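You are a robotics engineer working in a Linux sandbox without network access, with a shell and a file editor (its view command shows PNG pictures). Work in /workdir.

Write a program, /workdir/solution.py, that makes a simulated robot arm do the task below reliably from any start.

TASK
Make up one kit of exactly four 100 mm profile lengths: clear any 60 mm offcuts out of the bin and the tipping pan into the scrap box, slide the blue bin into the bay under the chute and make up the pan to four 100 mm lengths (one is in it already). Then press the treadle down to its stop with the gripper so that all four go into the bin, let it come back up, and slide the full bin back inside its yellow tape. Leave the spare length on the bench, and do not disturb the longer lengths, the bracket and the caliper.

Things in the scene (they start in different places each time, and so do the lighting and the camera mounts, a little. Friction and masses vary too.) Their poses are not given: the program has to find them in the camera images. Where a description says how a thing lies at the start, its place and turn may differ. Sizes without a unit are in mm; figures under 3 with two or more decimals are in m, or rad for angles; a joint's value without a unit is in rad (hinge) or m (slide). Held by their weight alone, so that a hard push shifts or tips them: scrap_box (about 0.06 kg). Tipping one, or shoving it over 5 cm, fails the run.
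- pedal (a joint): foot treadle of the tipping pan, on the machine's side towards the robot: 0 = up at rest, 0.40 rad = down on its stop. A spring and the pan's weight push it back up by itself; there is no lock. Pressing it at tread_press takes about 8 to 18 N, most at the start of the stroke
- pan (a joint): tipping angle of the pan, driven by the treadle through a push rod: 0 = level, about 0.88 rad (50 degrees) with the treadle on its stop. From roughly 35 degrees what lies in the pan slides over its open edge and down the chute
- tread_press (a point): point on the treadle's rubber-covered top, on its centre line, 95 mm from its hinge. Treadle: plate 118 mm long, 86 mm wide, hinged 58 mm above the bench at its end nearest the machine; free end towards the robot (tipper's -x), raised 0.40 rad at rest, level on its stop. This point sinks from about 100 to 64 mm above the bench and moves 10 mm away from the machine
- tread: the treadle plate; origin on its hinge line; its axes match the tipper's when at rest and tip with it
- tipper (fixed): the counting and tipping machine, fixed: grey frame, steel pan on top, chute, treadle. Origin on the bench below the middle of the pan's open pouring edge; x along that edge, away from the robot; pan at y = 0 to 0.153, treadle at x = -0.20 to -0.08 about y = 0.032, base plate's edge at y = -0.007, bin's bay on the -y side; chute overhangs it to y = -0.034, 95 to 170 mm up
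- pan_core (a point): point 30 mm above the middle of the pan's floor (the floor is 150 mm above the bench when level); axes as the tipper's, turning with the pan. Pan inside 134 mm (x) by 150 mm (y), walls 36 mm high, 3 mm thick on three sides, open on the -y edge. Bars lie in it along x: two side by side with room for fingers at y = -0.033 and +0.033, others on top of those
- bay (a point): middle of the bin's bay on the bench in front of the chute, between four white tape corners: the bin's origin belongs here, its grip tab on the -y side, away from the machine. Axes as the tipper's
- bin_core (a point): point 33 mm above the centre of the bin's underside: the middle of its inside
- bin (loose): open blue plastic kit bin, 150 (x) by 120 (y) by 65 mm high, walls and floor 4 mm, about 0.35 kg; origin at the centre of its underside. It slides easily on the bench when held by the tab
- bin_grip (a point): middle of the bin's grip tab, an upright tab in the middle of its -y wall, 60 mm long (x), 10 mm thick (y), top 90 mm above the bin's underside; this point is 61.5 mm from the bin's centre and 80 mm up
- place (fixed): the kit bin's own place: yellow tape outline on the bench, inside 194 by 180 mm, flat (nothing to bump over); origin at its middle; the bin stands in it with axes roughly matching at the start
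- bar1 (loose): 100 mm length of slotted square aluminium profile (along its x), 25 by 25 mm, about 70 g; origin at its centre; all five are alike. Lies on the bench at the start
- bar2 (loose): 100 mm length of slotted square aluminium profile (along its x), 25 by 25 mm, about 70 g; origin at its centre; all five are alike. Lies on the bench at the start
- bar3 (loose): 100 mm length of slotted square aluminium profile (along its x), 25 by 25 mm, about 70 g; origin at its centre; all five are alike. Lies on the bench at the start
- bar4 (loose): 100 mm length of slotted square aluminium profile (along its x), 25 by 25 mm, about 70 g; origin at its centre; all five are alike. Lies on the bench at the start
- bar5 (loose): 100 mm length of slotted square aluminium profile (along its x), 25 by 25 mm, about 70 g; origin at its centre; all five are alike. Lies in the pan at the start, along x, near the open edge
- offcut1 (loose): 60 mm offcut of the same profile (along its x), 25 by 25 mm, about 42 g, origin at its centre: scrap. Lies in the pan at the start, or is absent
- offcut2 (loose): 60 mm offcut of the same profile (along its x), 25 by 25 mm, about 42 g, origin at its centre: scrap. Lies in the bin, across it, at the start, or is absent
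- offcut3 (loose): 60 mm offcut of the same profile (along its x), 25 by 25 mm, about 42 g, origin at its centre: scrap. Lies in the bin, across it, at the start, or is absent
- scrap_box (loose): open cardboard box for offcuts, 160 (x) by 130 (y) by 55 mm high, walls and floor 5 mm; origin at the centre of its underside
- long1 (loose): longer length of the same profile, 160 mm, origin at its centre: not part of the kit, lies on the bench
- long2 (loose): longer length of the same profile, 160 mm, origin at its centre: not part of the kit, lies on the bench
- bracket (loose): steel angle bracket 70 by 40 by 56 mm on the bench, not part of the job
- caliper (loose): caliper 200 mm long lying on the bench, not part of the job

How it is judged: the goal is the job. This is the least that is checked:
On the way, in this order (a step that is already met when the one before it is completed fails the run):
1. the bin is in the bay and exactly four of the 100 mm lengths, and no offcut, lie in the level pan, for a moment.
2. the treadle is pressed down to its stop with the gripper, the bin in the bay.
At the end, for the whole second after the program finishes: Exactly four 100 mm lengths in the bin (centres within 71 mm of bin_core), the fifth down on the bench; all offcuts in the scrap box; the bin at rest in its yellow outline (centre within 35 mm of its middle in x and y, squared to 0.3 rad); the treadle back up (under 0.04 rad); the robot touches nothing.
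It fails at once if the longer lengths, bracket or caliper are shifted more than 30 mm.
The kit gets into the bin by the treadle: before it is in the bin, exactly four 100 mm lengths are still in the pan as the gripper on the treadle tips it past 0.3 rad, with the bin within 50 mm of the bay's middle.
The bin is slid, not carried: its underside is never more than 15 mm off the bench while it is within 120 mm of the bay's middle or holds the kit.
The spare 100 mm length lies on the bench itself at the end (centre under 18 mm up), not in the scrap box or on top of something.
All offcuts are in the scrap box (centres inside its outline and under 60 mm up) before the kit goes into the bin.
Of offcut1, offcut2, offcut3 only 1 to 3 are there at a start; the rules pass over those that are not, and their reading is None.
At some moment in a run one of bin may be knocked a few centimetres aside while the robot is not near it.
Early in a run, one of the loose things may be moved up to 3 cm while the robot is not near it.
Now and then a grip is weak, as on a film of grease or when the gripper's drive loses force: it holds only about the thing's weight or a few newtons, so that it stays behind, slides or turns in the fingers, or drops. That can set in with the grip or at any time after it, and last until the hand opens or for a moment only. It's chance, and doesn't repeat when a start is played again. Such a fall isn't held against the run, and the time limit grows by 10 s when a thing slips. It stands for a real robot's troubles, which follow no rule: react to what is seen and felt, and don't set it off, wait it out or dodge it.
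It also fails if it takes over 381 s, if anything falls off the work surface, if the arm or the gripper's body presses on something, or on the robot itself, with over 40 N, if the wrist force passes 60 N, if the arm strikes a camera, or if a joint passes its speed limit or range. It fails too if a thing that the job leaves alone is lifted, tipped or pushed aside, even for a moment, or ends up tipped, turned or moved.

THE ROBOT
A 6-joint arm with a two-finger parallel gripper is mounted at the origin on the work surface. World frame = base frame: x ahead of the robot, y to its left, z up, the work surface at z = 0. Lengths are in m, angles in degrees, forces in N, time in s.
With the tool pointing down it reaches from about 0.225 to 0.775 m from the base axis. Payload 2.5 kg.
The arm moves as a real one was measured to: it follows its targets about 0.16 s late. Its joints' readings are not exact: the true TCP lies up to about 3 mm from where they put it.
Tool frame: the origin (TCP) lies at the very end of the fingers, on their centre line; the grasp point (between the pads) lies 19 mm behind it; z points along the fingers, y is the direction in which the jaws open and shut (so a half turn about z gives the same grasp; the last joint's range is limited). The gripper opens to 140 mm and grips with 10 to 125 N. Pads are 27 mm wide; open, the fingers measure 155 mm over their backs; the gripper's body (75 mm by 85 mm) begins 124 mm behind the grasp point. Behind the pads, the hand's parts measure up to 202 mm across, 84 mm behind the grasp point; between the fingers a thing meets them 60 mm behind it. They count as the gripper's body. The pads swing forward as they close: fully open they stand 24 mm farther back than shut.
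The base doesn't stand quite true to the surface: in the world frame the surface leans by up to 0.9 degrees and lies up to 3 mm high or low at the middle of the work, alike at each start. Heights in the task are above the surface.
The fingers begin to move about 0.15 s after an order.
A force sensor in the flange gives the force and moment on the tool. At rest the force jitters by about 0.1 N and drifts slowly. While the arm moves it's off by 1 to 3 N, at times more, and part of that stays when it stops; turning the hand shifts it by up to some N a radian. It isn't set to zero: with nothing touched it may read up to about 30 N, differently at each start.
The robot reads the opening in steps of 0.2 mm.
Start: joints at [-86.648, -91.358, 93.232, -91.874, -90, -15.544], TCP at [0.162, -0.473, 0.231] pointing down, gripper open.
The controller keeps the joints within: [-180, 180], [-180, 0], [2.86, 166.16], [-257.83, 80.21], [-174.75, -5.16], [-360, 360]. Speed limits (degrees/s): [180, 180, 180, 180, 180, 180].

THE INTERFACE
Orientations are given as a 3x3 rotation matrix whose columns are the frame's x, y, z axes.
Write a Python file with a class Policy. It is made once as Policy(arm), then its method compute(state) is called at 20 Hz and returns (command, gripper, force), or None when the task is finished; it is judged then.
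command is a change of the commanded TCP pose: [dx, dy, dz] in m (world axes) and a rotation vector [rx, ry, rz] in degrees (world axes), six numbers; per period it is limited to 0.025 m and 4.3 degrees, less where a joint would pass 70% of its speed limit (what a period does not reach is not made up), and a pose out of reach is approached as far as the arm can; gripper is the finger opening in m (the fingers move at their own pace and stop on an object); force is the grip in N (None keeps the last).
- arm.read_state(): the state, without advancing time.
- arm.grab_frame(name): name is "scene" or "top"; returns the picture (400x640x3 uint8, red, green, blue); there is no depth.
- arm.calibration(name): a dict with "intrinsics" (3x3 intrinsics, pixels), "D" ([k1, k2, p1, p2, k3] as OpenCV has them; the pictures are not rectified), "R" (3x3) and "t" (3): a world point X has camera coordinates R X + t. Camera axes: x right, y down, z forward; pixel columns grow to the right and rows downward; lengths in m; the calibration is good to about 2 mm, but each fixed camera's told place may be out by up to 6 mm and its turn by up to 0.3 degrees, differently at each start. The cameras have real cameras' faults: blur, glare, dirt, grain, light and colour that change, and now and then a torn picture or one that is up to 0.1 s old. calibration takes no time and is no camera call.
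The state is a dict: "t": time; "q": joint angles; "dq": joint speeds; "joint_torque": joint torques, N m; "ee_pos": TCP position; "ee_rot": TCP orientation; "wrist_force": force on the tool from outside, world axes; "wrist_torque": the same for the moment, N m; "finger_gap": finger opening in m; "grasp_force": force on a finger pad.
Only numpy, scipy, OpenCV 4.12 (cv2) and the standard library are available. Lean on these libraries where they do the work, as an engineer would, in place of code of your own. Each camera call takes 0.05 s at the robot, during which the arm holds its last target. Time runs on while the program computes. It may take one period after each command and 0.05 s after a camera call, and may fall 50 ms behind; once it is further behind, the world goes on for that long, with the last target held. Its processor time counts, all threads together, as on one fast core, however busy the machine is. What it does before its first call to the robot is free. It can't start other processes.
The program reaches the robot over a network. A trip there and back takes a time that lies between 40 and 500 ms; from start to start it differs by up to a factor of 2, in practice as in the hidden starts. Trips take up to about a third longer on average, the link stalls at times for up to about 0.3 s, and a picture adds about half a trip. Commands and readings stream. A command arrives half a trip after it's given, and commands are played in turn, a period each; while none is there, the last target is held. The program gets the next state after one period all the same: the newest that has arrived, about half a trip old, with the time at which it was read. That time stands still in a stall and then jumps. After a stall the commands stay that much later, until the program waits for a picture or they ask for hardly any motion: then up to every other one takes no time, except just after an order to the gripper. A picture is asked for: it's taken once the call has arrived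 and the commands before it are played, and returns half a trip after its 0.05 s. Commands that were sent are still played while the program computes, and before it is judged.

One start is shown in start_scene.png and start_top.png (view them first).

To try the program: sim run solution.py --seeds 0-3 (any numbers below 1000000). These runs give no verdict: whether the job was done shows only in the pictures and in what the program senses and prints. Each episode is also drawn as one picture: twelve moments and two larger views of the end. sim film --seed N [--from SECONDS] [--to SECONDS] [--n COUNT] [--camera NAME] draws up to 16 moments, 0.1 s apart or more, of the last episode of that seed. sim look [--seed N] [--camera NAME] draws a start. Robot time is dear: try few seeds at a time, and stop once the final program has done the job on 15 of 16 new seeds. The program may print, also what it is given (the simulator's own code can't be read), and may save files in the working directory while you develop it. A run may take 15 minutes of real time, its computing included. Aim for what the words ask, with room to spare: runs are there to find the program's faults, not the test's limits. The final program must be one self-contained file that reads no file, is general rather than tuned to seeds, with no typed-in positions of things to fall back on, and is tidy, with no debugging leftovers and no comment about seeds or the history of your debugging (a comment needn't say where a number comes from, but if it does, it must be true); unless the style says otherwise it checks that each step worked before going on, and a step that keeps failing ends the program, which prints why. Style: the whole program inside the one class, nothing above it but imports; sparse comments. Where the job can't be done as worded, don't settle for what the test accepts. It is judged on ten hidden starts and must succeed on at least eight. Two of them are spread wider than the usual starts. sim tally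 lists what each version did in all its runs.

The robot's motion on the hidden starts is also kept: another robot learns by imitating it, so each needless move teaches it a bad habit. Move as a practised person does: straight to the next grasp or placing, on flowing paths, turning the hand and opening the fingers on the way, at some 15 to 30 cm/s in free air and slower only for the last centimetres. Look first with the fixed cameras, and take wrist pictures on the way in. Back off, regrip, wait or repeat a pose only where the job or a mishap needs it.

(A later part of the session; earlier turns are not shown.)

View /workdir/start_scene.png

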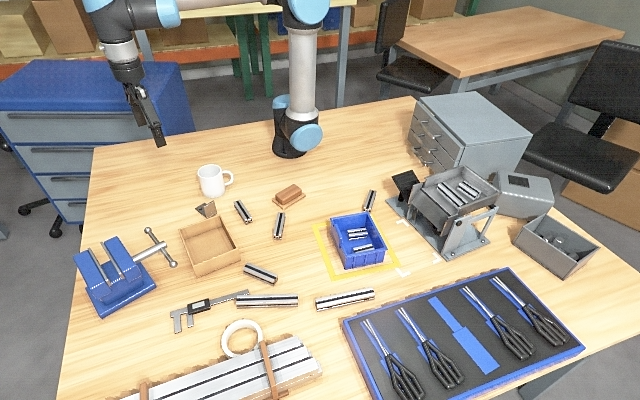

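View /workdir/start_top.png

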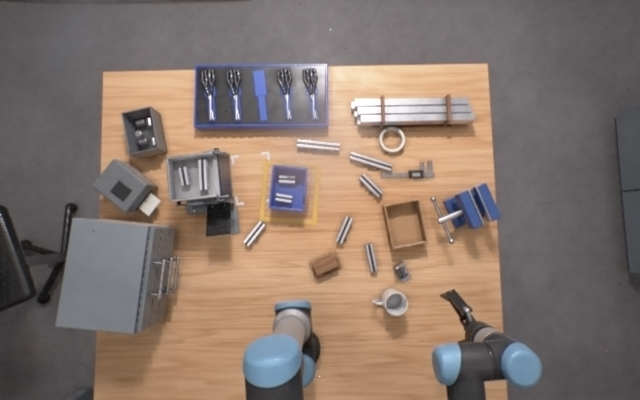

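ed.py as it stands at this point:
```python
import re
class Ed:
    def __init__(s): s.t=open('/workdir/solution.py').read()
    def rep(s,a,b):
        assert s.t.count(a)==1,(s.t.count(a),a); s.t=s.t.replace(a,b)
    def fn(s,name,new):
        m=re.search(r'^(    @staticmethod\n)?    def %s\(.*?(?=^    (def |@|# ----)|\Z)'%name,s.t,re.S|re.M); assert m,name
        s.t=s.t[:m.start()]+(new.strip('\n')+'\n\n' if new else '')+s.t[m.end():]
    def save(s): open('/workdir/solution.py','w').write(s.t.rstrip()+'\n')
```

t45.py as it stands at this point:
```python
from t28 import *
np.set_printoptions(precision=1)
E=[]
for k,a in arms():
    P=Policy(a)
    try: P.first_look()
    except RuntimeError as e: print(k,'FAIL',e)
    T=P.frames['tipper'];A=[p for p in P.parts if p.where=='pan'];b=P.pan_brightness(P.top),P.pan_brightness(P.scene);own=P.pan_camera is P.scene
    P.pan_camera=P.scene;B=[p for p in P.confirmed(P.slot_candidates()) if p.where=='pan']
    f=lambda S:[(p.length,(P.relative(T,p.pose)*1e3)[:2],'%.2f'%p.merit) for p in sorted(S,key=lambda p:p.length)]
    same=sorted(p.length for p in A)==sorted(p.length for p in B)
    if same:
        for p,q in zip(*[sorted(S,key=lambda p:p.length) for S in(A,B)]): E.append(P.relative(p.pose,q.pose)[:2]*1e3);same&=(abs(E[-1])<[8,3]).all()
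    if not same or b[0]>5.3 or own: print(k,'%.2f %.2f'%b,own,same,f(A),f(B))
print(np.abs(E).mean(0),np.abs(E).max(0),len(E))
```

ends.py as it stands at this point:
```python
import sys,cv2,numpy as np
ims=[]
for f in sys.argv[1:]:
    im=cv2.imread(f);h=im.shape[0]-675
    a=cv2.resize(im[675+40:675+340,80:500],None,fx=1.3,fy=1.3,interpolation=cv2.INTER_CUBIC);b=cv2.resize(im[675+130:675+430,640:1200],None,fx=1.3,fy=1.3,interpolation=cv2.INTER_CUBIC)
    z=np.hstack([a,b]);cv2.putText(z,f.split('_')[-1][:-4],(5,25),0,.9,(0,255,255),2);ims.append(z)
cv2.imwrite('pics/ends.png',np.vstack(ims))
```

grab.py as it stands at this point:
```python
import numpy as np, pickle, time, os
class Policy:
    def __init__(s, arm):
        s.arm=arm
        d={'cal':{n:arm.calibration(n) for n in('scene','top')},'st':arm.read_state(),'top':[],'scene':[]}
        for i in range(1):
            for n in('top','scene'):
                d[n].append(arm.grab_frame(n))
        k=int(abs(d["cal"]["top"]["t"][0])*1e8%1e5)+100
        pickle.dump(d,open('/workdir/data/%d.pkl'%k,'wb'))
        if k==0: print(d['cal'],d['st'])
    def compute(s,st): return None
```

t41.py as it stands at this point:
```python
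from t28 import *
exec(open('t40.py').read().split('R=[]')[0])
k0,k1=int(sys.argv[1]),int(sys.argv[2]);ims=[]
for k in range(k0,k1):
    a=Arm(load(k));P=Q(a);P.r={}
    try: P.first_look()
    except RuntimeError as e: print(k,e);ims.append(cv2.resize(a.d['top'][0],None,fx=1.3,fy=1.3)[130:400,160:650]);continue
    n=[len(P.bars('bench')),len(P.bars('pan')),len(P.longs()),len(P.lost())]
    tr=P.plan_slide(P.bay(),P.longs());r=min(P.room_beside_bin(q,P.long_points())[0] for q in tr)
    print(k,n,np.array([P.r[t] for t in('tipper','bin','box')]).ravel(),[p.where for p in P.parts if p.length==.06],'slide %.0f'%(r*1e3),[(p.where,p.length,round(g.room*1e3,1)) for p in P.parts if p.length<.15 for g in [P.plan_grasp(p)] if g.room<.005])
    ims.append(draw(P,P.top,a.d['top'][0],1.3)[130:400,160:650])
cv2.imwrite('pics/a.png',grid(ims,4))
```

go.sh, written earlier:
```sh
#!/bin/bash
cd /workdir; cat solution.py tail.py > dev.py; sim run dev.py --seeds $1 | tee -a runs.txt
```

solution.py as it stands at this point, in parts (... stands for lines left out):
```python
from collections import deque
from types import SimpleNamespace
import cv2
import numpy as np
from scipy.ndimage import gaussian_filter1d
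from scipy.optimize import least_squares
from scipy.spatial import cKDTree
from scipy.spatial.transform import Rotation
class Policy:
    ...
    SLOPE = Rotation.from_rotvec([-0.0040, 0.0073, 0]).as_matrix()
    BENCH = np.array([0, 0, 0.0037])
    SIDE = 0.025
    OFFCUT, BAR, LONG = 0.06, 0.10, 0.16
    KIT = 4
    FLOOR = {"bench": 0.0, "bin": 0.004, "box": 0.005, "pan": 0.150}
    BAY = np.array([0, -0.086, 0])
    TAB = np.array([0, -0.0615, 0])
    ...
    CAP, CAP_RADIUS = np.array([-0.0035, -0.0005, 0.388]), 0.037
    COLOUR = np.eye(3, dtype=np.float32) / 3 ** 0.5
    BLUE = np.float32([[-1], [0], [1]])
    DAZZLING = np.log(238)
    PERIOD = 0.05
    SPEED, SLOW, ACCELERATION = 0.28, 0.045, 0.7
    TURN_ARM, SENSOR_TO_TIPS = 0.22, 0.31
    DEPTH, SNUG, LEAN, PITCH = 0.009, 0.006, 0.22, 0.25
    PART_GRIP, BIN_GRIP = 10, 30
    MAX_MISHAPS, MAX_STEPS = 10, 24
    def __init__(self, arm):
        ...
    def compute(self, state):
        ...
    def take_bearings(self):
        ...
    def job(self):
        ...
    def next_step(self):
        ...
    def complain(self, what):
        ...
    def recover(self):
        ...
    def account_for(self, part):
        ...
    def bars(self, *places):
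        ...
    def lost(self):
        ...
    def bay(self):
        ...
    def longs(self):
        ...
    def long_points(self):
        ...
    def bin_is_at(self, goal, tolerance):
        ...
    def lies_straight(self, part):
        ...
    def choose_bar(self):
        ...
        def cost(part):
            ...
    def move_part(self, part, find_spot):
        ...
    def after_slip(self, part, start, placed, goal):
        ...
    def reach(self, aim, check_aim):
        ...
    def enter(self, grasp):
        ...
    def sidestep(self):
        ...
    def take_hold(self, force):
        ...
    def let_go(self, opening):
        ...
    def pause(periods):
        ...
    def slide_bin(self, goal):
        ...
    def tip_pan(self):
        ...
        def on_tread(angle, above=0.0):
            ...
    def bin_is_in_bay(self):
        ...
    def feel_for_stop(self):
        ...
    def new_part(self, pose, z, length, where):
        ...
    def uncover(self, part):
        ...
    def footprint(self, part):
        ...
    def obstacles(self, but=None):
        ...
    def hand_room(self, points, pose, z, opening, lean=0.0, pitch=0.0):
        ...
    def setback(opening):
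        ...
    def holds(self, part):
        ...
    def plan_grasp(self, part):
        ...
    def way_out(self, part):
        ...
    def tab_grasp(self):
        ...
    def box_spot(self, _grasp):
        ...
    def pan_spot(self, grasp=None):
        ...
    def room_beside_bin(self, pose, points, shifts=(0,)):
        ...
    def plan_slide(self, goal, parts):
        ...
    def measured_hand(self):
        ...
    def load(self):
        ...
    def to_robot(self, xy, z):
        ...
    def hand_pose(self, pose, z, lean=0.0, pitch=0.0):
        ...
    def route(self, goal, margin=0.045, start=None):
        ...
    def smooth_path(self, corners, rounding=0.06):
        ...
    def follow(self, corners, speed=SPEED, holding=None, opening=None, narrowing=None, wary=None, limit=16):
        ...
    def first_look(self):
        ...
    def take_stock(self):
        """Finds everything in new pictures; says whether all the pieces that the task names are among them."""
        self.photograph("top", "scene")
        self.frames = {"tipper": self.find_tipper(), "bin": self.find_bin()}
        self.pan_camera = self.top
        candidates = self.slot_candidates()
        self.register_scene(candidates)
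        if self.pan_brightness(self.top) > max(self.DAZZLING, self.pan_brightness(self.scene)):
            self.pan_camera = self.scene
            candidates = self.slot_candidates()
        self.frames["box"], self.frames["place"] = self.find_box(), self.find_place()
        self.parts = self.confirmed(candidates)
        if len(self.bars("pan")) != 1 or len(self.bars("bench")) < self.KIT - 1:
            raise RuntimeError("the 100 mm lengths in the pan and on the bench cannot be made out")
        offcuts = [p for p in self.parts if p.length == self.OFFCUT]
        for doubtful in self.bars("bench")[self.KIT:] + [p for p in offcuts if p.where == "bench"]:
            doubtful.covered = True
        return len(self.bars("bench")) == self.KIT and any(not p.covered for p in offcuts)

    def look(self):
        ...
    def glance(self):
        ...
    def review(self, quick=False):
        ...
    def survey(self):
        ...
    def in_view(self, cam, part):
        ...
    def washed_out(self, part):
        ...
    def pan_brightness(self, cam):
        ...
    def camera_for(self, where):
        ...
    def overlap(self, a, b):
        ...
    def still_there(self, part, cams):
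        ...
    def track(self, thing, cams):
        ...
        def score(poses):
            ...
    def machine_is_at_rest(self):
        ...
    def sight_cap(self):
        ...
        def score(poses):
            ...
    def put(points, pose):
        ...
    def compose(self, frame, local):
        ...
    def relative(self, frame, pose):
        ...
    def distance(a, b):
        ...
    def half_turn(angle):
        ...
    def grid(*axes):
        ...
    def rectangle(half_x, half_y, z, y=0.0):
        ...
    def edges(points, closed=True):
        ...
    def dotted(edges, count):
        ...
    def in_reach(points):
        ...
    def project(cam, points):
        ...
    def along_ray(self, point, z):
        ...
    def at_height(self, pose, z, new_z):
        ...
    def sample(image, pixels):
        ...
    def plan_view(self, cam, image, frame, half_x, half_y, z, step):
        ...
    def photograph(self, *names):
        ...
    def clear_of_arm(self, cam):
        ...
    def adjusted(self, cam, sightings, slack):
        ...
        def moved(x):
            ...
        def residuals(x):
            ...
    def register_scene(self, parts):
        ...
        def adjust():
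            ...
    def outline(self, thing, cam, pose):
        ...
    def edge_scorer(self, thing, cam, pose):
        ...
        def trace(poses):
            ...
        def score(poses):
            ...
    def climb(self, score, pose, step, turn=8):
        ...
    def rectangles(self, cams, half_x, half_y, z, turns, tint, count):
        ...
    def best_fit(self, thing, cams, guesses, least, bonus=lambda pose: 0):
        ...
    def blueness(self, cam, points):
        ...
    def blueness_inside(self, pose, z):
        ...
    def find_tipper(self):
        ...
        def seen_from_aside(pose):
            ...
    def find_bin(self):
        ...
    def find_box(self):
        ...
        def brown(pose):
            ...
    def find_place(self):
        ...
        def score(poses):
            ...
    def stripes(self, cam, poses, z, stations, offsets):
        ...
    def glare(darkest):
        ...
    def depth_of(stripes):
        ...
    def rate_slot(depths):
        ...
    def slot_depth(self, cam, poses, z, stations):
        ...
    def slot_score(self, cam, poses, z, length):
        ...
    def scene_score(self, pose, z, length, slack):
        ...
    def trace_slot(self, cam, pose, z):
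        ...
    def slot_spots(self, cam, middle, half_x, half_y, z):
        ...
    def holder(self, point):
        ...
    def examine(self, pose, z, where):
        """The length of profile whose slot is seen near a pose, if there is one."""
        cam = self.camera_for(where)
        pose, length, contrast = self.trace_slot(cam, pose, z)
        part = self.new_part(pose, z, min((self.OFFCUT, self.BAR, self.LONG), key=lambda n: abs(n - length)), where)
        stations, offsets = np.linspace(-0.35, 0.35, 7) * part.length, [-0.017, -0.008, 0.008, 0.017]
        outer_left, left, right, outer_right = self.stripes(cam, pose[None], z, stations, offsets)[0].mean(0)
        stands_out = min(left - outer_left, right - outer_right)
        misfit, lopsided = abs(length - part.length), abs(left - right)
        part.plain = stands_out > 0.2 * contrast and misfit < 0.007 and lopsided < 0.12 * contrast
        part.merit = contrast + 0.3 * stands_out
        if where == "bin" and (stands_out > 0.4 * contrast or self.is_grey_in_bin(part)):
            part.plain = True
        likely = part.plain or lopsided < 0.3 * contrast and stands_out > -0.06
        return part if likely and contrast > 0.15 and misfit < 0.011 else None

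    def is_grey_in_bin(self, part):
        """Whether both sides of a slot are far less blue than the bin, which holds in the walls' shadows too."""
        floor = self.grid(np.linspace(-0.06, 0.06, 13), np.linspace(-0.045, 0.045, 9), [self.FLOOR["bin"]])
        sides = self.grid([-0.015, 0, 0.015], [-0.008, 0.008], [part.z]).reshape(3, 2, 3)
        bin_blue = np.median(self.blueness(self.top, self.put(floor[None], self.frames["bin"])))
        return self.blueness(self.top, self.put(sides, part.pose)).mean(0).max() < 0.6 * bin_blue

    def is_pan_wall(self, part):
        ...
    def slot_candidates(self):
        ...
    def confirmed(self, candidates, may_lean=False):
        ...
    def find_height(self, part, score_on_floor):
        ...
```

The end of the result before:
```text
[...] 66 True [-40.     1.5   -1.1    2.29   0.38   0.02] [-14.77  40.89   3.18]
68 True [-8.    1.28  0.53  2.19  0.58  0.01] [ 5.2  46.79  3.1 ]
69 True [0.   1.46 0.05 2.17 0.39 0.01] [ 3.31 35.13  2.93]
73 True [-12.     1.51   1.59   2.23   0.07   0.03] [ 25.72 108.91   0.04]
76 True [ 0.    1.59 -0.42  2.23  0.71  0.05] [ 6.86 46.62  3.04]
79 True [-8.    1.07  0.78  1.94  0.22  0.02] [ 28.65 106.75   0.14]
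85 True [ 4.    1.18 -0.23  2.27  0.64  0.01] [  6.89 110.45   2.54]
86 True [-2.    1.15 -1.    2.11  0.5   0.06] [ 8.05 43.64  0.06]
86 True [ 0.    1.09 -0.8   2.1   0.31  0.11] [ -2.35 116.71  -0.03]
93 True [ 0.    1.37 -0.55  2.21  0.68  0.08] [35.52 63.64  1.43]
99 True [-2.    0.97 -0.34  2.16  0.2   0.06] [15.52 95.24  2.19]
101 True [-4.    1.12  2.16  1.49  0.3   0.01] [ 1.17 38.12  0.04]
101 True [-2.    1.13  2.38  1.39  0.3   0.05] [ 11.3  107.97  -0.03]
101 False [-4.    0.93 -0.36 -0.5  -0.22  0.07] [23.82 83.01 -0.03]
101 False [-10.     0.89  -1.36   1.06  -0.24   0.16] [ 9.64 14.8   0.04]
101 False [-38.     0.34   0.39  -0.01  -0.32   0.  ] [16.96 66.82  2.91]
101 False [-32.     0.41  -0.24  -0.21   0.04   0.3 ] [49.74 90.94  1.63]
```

```bash
cd /workdir && export OPENBLAS_NUM_THREADS=1 && cat > e45.py <<'EOF'
from ed import Ed
e=Ed()
e.rep('''        likely = part.plain or lopsided < 0.3 * contrast and stands_out > -0.06
''','''        likely = part.plain or lopsided < 0.3 * contrast and stands_out > -0.06
        if cam is self.scene:
            return part if contrast > 0.5 and lopsided < 0.17 and misfit < 0.015 and not self.is_side_slot(part) else None
''')
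e.rep('''    def is_grey_in_bin(self, part):''','''    def is_side_slot(self, part):
        """Whether a slot in the scene picture is in the side of a piece, whose top slot then shows just beyond it."""
        eye, point = -self.scene.t @ self.scene.R, np.r_[part.pose[:2], part.z]
        lowered = point + (point - eye) * self.SIDE / 2 / (eye[2] - part.z)
        beyond = -np.sign(self.relative(part.pose, eye)[1]) * self.SIDE / 2
        pose = self.compose(np.r_[lowered[:2], part.pose[2]], [0, beyond, 0])
        return self.scene_score(pose, part.z, part.length, 0.003) > 1.9

    def is_grey_in_bin(self, part):''')
e.rep('''            return part if contrast > 0.5 and lopsided < 0.17 and misfit < 0.015 and not self.is_side_slot(part) else None
''','''            likely = contrast > 0.5 and lopsided < 0.17 and not self.is_side_slot(part)
''')
e.rep("contrast > 0.15 and misfit < 0.011 else None","contrast > 0.15 and misfit < (0.011 if cam is self.top else 0.015) else None")
e.save()
EOF
python3 e45.py; awk 'length>120' solution.py; python3 t45.py
```

```text
0 5.03 5.00 False False [(0.06, array([  2.8, 106.6]), '1.01'), (0.1, array([ 4.3, 40.6]), '0.76')] []
5 5.43 4.90 False True [(0.1, array([ 5.2, 42.1]), '0.82')] [(0.1, array([ 4.6, 42.4]), '1.37')]
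9 5.27 5.15 False False [(0.1, array([ 0.2, 69. ]), '0.81')] []
10 5.04 5.24 False False [(0.1, array([ 0.7, 39.4]), '0.93')] []
14 5.07 5.29 False False [(0.1, array([-4.1, 83.5]), '1.00')] [(0.06, array([-12.3,  68.4]), '1.13')]
46 4.78 4.38 False False [(0.06, array([18.3, 99.3]), '0.98'), (0.1, array([ 1. , 39.5]), '1.07')] [(0.06, array([17.6, 99.6]), '1.76'), (0.06, array([18.4,  6.6]), '0.71'), (0.1, array([ 0.6, 39.6]), '1.90')]
49 4.68 5.18 False False [(0.06, array([ 15.8, 108.4]), '1.08'), (0.1, array([ 1. , 40.6]), '0.89')] []
54 4.81 4.99 False False [(0.06, array([-17.4, 108.6]), '1.08'), (0.1, array([-9.8, 44.8]), '0.95')] []
57 4.73 4.47 False False [(0.06, array([ 27.4, 105.5]), '1.01'), (0.1, array([ 7.6, 46.9]), '1.02')] [(0.1, array([ 3.7, 47.5]), '1.53')]
66 4.69 5.05 False False [(0.06, array([  0.9, 117.5]), '1.12'), (0.1, array([ 4.5, 43.9]), '1.17')] [(0.06, array([-14.8,  40.9]), '1.90'), (0.06, array([  4.3, 118.8]), '1.14')]
71 4.68 5.27 False False [(0.1, array([12. , 59.5]), '1.00')] []
81 5.31 4.39 False True [(0.1, array([ 5.5, 59.1]), '0.97')] [(0.1, array([ 4.4, 58. ]), '1.53')]
87 5.47 4.48 False True [(0.1, array([-0.6, 76.1]), '0.64')] [(0.1, array([-2.8, 73.9]), '0.88')]
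92 5.31 4.46 False True [(0.06, array([-29. , 106.4]), '0.75'), (0.1, array([-1.5, 45.8]), '0.72')] [(0.06, array([-29. , 106.4]), '1.64'), (0.1, array([-0.1, 46.1]), '1.63')]
98 4.84 5.07 False False [(0.1, array([ 4.8, 53.7]), '0.99')] [(0.1, array([18.3, 31.4]), '1.26')]
101 5.54 4.51 True True [(0.06, array([ 12.3, 107.9]), '1.49'), (0.1, array([ 1.2, 38.1]), '1.48')] [(0.06, array([ 11.3, 108. ]), '1.49'), (0.1, array([ 1.2, 38.1]), '1.48')]
102 5.23 5.38 False False [(0.06, array([  4.9, 118.3]), '0.51'), (0.1, array([-5.3, 45.3]), '0.46')] [(0.06, array([18.1, 96. ]), '1.02')]
[1.9 0.5] [ 7.6 26.1] 157
```

```bash
cd /workdir && export OPENBLAS_NUM_THREADS=1 && python3 - <<'EOF'
from ed import Ed
e=Ed()
e.rep("max(self.DAZZLING, self.pan_brightness(self.scene))","max(self.DAZZLING - 0.07, self.pan_brightness(self.scene))")
e.save()
EOF
./go.sh 132 | tee last.txt; python3 ends.py $(grep -o '/workdir/pics/film[^ ]*png' last.txt)
```

View /workdir/pics/ends.png

```text
seed 132: ran (74.18 s, 1.74 s of it while the program computed)
  peaks (forces smoothed over 0.04 s; joint_speed as a share of its limit): {'wrist_N': 27.5, 'joint_speed': 0.4}
  printed:
    log /workdir/log/run_28789_4602.pkl
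    0.7 move_part ('bin', 0.06, [0.516, -0.101, 1.719]) cal [0. 0.]
      5.0 lost [('bench', 0.1, [0.506, 0.163, 0.154])]
      5.0 survey True bin60 pan60 ben100 ben100 ben100 ben100 pan100 ben160 ben160
      5.0 bench 0.1 [0.506 0.163 0.154] [-24.   3.  18.]
    11.8 move_part ('pan', 0.06, [0.584, 0.369, 0.013]) cal [-3.8  0.6]
    22.8 move_part ('bench', 0.1, [0.481, 0.166, 0.153]) cal [-3.9  0.5]
    31.6 move_part ('bench', 0.1, [0.427, 0.024, 1.997]) cal [-4.   0.7]
        placed err [ 0. -1.]
    40.1 move_part ('bench', 0.1, [0.66, -0.239, 0.86]) cal [-3.9  0.9]
        placed err [-5.  -1.7]
      44.7 pan 0.1 [0.573 0.367 0.12 ] [-5. -2. 10.]
    49.3 slide_bin  cal [-3.8  0.9]
        placed err [ 1.  -2.3]
    56.4 tip_pan  cal [-3.6  0.7]
        bay True [-3. -7.  4.]
        stop True 0.0605 2.5 16.9
    64.3 slide_bin  cal [-3.6  0.7]
      67.1 bin moved [  0.  -7. -24.]
      72.4 lost []
      72.4 survey True box60 box60 ben100 ben160 ben160
        rest [0.96, 0.97]
    Done: the kit is in the bin and the bin is in its place.
seed 132 drawn, picture: /workdir/pics/film_194_132.png
1 run
```

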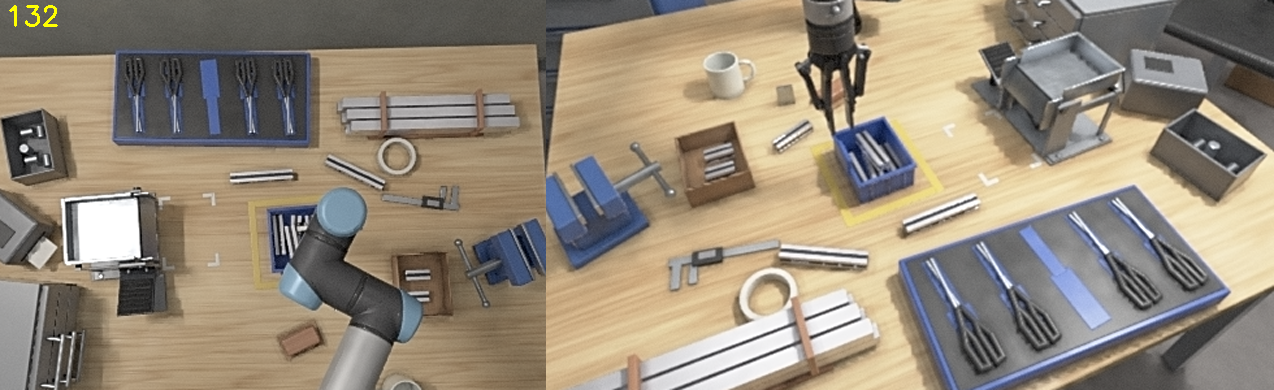

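```bash
cd /workdir && export OPENBLAS_NUM_THREADS=1 && sed -i 's/%1e5)+100/%1e5)+1000/' grab.py && sim run grab.py --seeds 300-347 | tail -1; n=103; for f in $(ls -tr data | awk -F. '$1>=1000'); do mv data/$f data/$n.pkl; n=$((n+1)); done; echo $n; python3 t41.py 103 127; cp pics/a.png pics/b.png; python3 t41.py 127 $n
```

View /workdir/pics/b.png

View /workdir/pics/a.png

```text
48 run
151
103 [4, 1, 2, 0] [3.99 2.54 0.   2.19 1.2  0.   1.74 1.02 0.  ] ['pan', 'bin'] slide 93 []
104 [4, 1, 2, 0] [4.39 2.72 0.   2.01 1.17 0.   1.75 0.91 0.  ] ['bin', 'pan'] slide 39 []
105 [4, 1, 2, 0] [3.5  2.6  0.   2.07 0.69 0.   1.41 0.74 0.  ] ['pan'] slide 38 []
106 [4, 1, 2, 0] [4.05 1.75 0.   2.19 1.24 0.   1.96 1.11 0.  ] ['pan', 'bin'] slide 100 []
107 [4, 1, 2, 0] [3.64 2.01 0.   2.22 1.38 0.   1.76 1.02 0.  ] ['bin'] slide 37 []
108 [4, 1, 2, 0] [4.54 2.01 0.   2.2  1.21 0.   1.8  1.2  0.  ] ['bin', 'bin', 'pan'] slide 58 []
109 [4, 1, 2, 0] [4.04 2.   0.   2.14 0.   0.   1.45 1.07 0.  ] ['pan', 'bin', 'bin'] slide 68 []
110 [4, 1, 2, 0] [3.88 2.56 0.   2.19 0.   0.   1.75 1.19 0.  ] ['pan', 'bin', 'bin'] slide 20 []
111 [4, 1, 2, 0] [4.19 2.41 0.   2.17 1.03 0.   1.69 1.11 0.  ] ['bin', 'bin', 'pan'] slide 80 []
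112 [4, 1, 2, 0] [4.45 1.94 0.   2.26 1.2  0.   1.73 1.19 1.  ] ['pan', 'bin'] slide 25 []
113 [4, 1, 2, 0] [3.87 2.6  1.   2.22 1.33 0.   1.87 1.2  0.  ] ['pan'] slide 72 []
114 [4, 1, 2, 0] [3.76 2.44 0.   2.14 0.   0.   1.79 0.84 0.  ] ['pan', 'bin', 'bin'] slide 65 []
115 [4, 1, 2, 0] [3.97 1.85 0.   2.06 1.12 0.   1.65 0.96 0.  ] ['pan', 'bin'] slide 50 []
116 [4, 1, 2, 0] [3.66 1.88 0.   2.07 1.02 0.   1.72 1.27 0.  ] ['bin'] slide 72 []
117 [4, 1, 2, 0] [4.18 1.87 0.   2.18 1.02 0.   1.78 1.11 0.  ] ['bin', 'bin'] slide 94 []
118 [4, 1, 2, 0] [3.8  2.24 0.   2.15 1.56 0.   1.64 1.09 0.  ] ['pan', 'bin', 'bin'] slide 40 []
119 [4, 1, 2, 0] [3.39 2.17 1.   2.16 1.41 0.   1.63 0.86 0.  ] ['pan', 'bin', 'bin'] slide -52 []
120 [4, 1, 2, 0] [4.16 1.84 0.   2.28 1.25 0.   2.08 1.04 0.  ] ['bin'] slide 32 []
121 [4, 1, 2, 0] [4.29 2.67 0.   2.26 1.35 0.   1.74 1.25 1.  ] ['bin', 'pan'] slide 23 []
122 [4, 1, 2, 0] [3.67 1.52 0.   2.1  1.28 0.   2.02 0.89 0.  ] ['bin', 'bin'] slide 50 []
123 [4, 1, 2, 0] [3.16 1.45 0.   1.43 0.85 0.   1.37 0.79 0.  ] ['bin'] slide 2 []
124 [4, 1, 2, 0] [3.61 1.83 0.   2.17 1.32 0.   1.64 0.84 0.  ] ['pan', 'bin', 'bin'] slide 35 []
125 [4, 1, 2, 0] [4.35 2.02 0.   2.19 1.23 0.   1.64 1.06 0.  ] ['bin'] slide -26 []
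126 [4, 1, 2, 0] [3.55 2.03 0.   2.22 0.   0.   1.77 1.04 0.  ] ['bin', 'bin'] slide 35 []
127 [4, 1, 2, 0] [3.38 2.56 0.   2.07 0.99 0.   1.47 1.12 0.  ] ['pan', 'bin', 'bin'] slide 38 []
128 [4, 1, 2, 0] [3.63 1.55 0.   2.16 0.47 0.   1.91 1.23 0.  ] ['bin', 'pan'] slide 113 []
129 [4, 1, 2, 0] [3.23 1.95 0.   2.16 1.28 0.   1.46 0.74 0.  ] ['pan'] slide 41 []
130 [4, 1, 2, 0] [3.42 2.53 0.   2.17 0.   0.   1.19 1.05 4.  ] ['pan', 'bin', 'bin'] slide 51 []
131 [4, 1, 2, 0] [3.45 2.05 0.   2.08 1.03 0.   1.32 0.65 0.  ] ['bin'] slide 43 []
132 [4, 1, 2, 0] [3.81 1.99 0.   2.2  1.33 0.   1.91 0.59 0.  ] ['bin', 'bin', 'pan'] slide 96 []
133 [4, 1, 2, 0] [4.44 2.45 2.   2.2  1.19 0.   1.81 1.09 0.  ] ['pan', 'bin'] slide 8 []
134 [4, 1, 2, 0] [3.56 1.71 0.   2.02 1.05 0.   1.6  1.05 0.  ] ['bin'] slide 105 []
135 [4, 1, 2, 0] [3.64 2.3  0.   2.23 0.44 0.   1.69 1.13 0.  ] ['bin', 'pan'] slide 89 []
136 [4, 1, 2, 0] [3.62 2.14 0.   2.2  0.   0.   1.69 1.08 0.  ] ['bin', 'pan', 'bin'] slide 67 []
137 [4, 1, 2, 0] [3.57 1.89 1.   2.15 0.94 0.   1.71 0.84 0.  ] ['pan', 'bin'] slide 9 []
138 [4, 1, 2, 0] [4.   2.12 0.   2.13 1.24 0.   1.46 1.06 0.  ] ['bin', 'bin'] slide 23 []
139 [4, 1, 2, 0] [3.14 2.09 0.   2.22 1.19 0.   1.42 1.16 2.  ] ['pan', 'bin', 'bin'] slide 90 []
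140 [4, 1, 2, 0] [4.09 1.94 0.   2.07 1.37 0.   1.77 0.84 0.  ] ['bin'] slide 37 []
141 [4, 1, 2, 0] [3.44 2.51 0.   2.05 1.29 0.   1.4  1.04 0.  ] ['pan'] slide 68 []
142 the 100 mm lengths in the pan and on the bench cannot be made out
143 [4, 1, 2, 0] [3.66 1.8  0.   1.84 1.09 0.   1.17 0.75 0.  ] ['bin', 'bin'] slide 31 []
144 [4, 1, 2, 0] [4.51 2.72 0.   2.14 0.   0.   1.73 1.18 0.  ] ['pan', 'bin', 'bin'] slide 26 []
145 [4, 1, 2, 0] [3.77 2.41 0.   2.17 0.98 0.   1.78 0.8  0.  ] ['pan', 'bin', 'bin'] slide 26 []
146 [4, 1, 2, 0] [3.37 1.68 0.   1.95 0.97 0.   1.65 0.89 0.  ] ['bin'] slide 87 []
147 [4, 1, 2, 0] [3.51 1.91 0.   2.25 0.99 0.   1.74 0.98 0.  ] ['bin', 'bin'] slide 56 []
148 [4, 1, 2, 0] [3.47 1.75 0.   2.18 1.35 0.   1.81 1.12 0.  ] ['pan', 'bin'] slide 98 []
149 [4, 1, 2, 0] [4.11 1.42 0.   1.82 1.05 0.   1.55 1.25 0.  ] ['bin', 'pan', 'bin'] slide 39 []
150 [4, 1, 2, 0] [3.73 2.06 0.   1.72 1.11 0.   1.57 1.05 0.  ] ['bin'] slide 68 []
```

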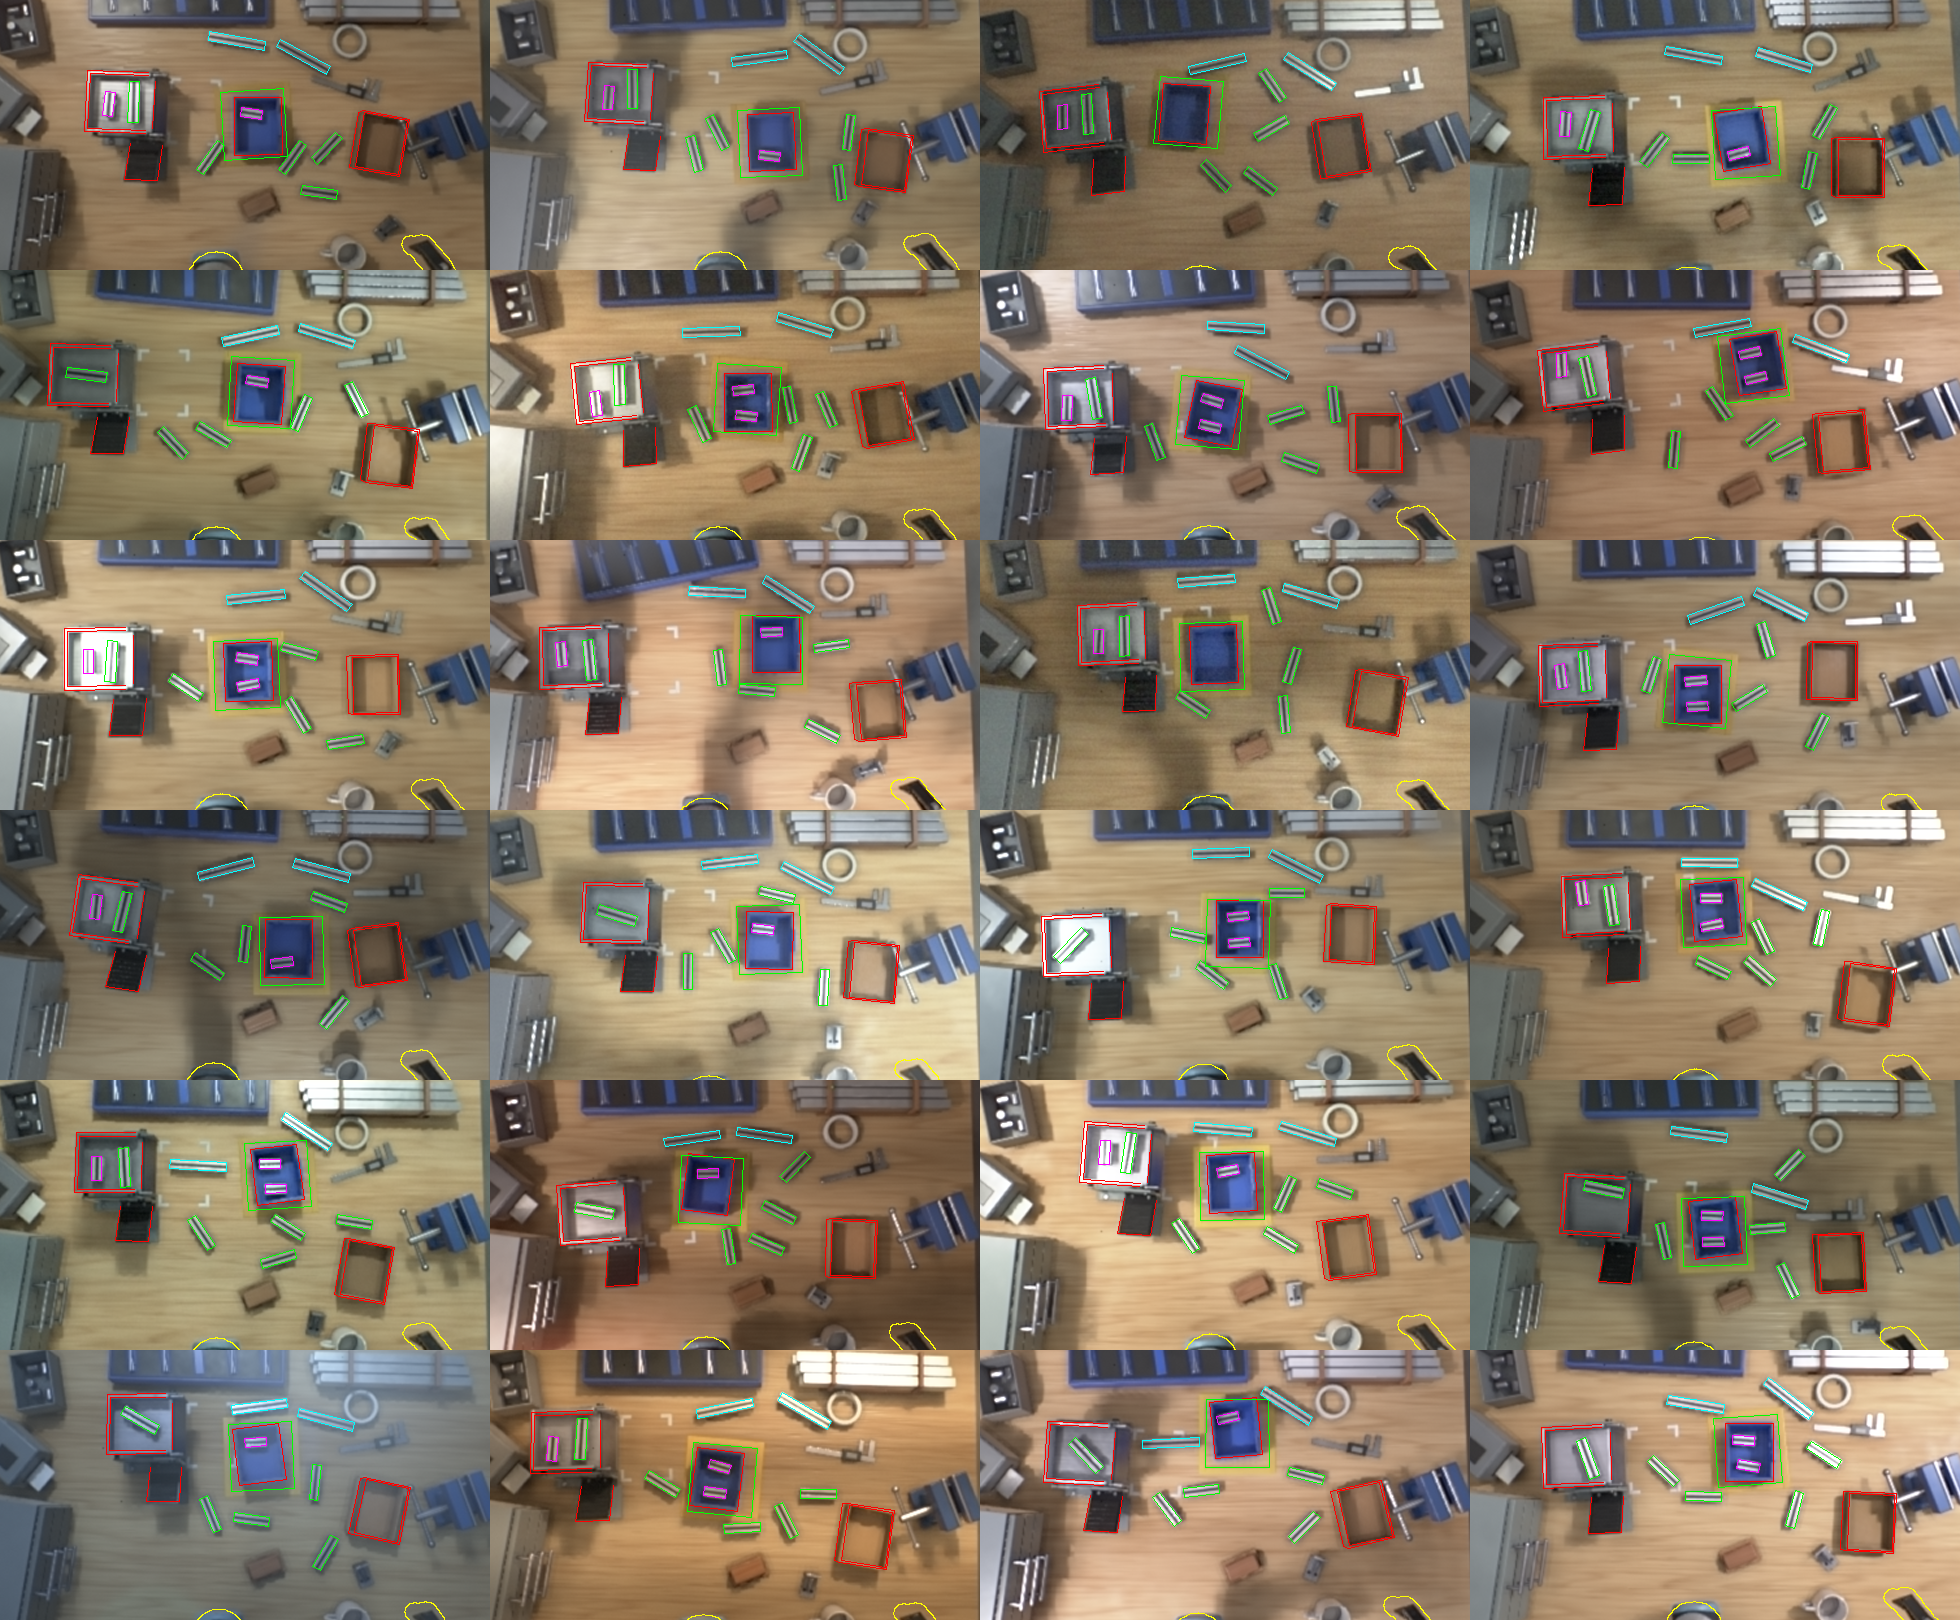

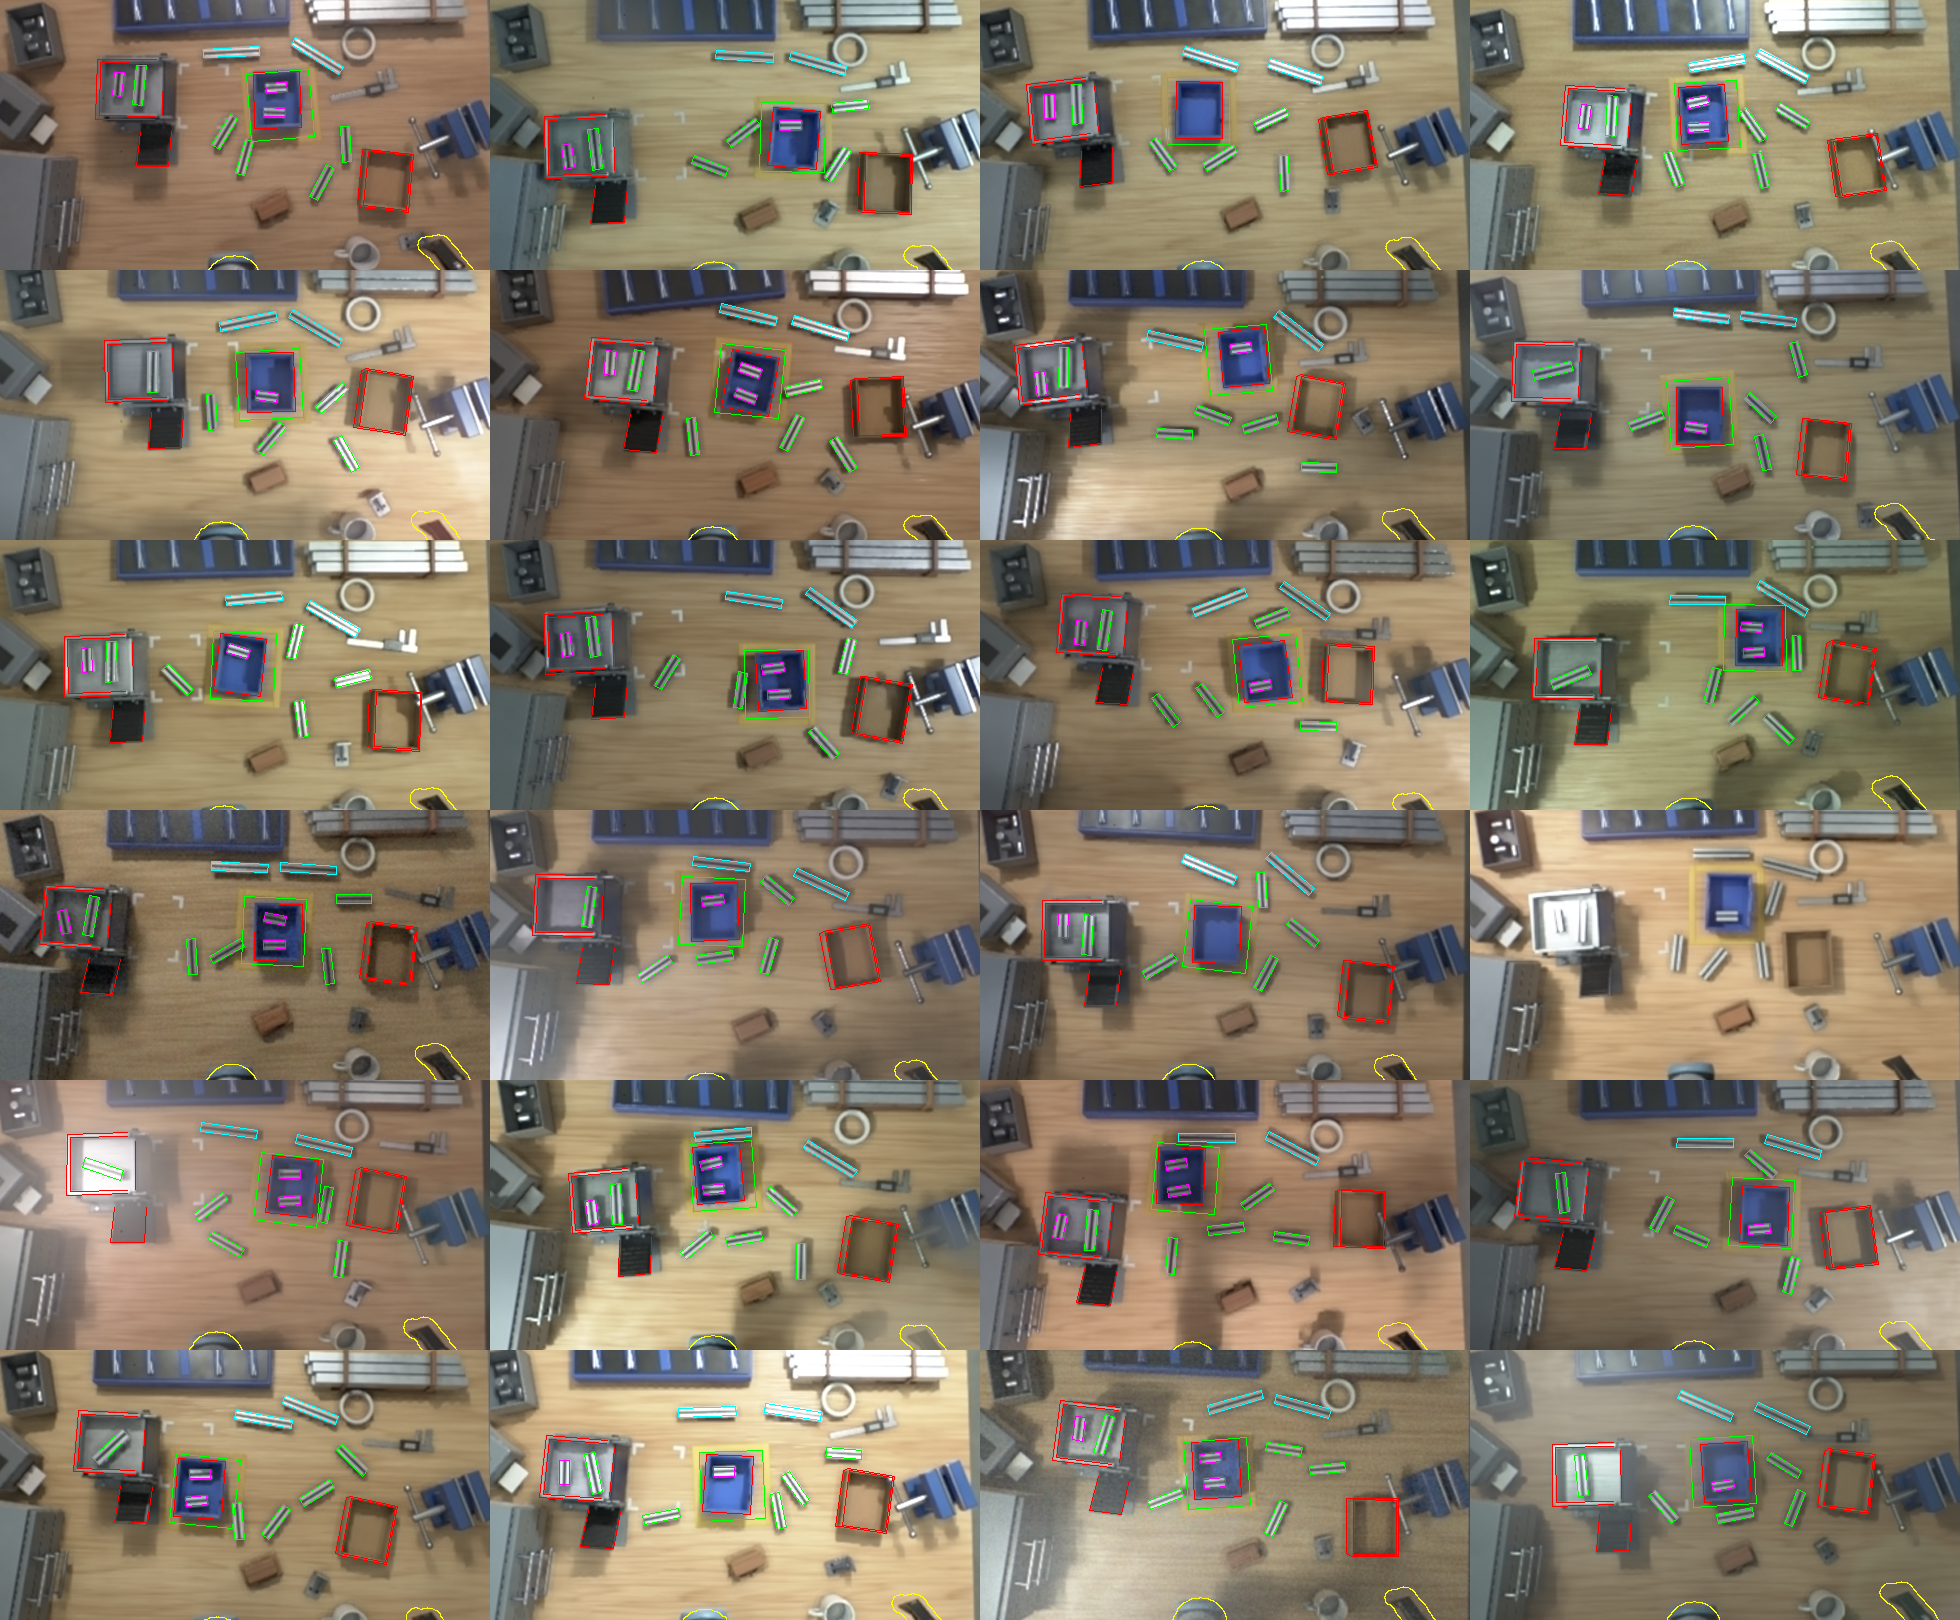

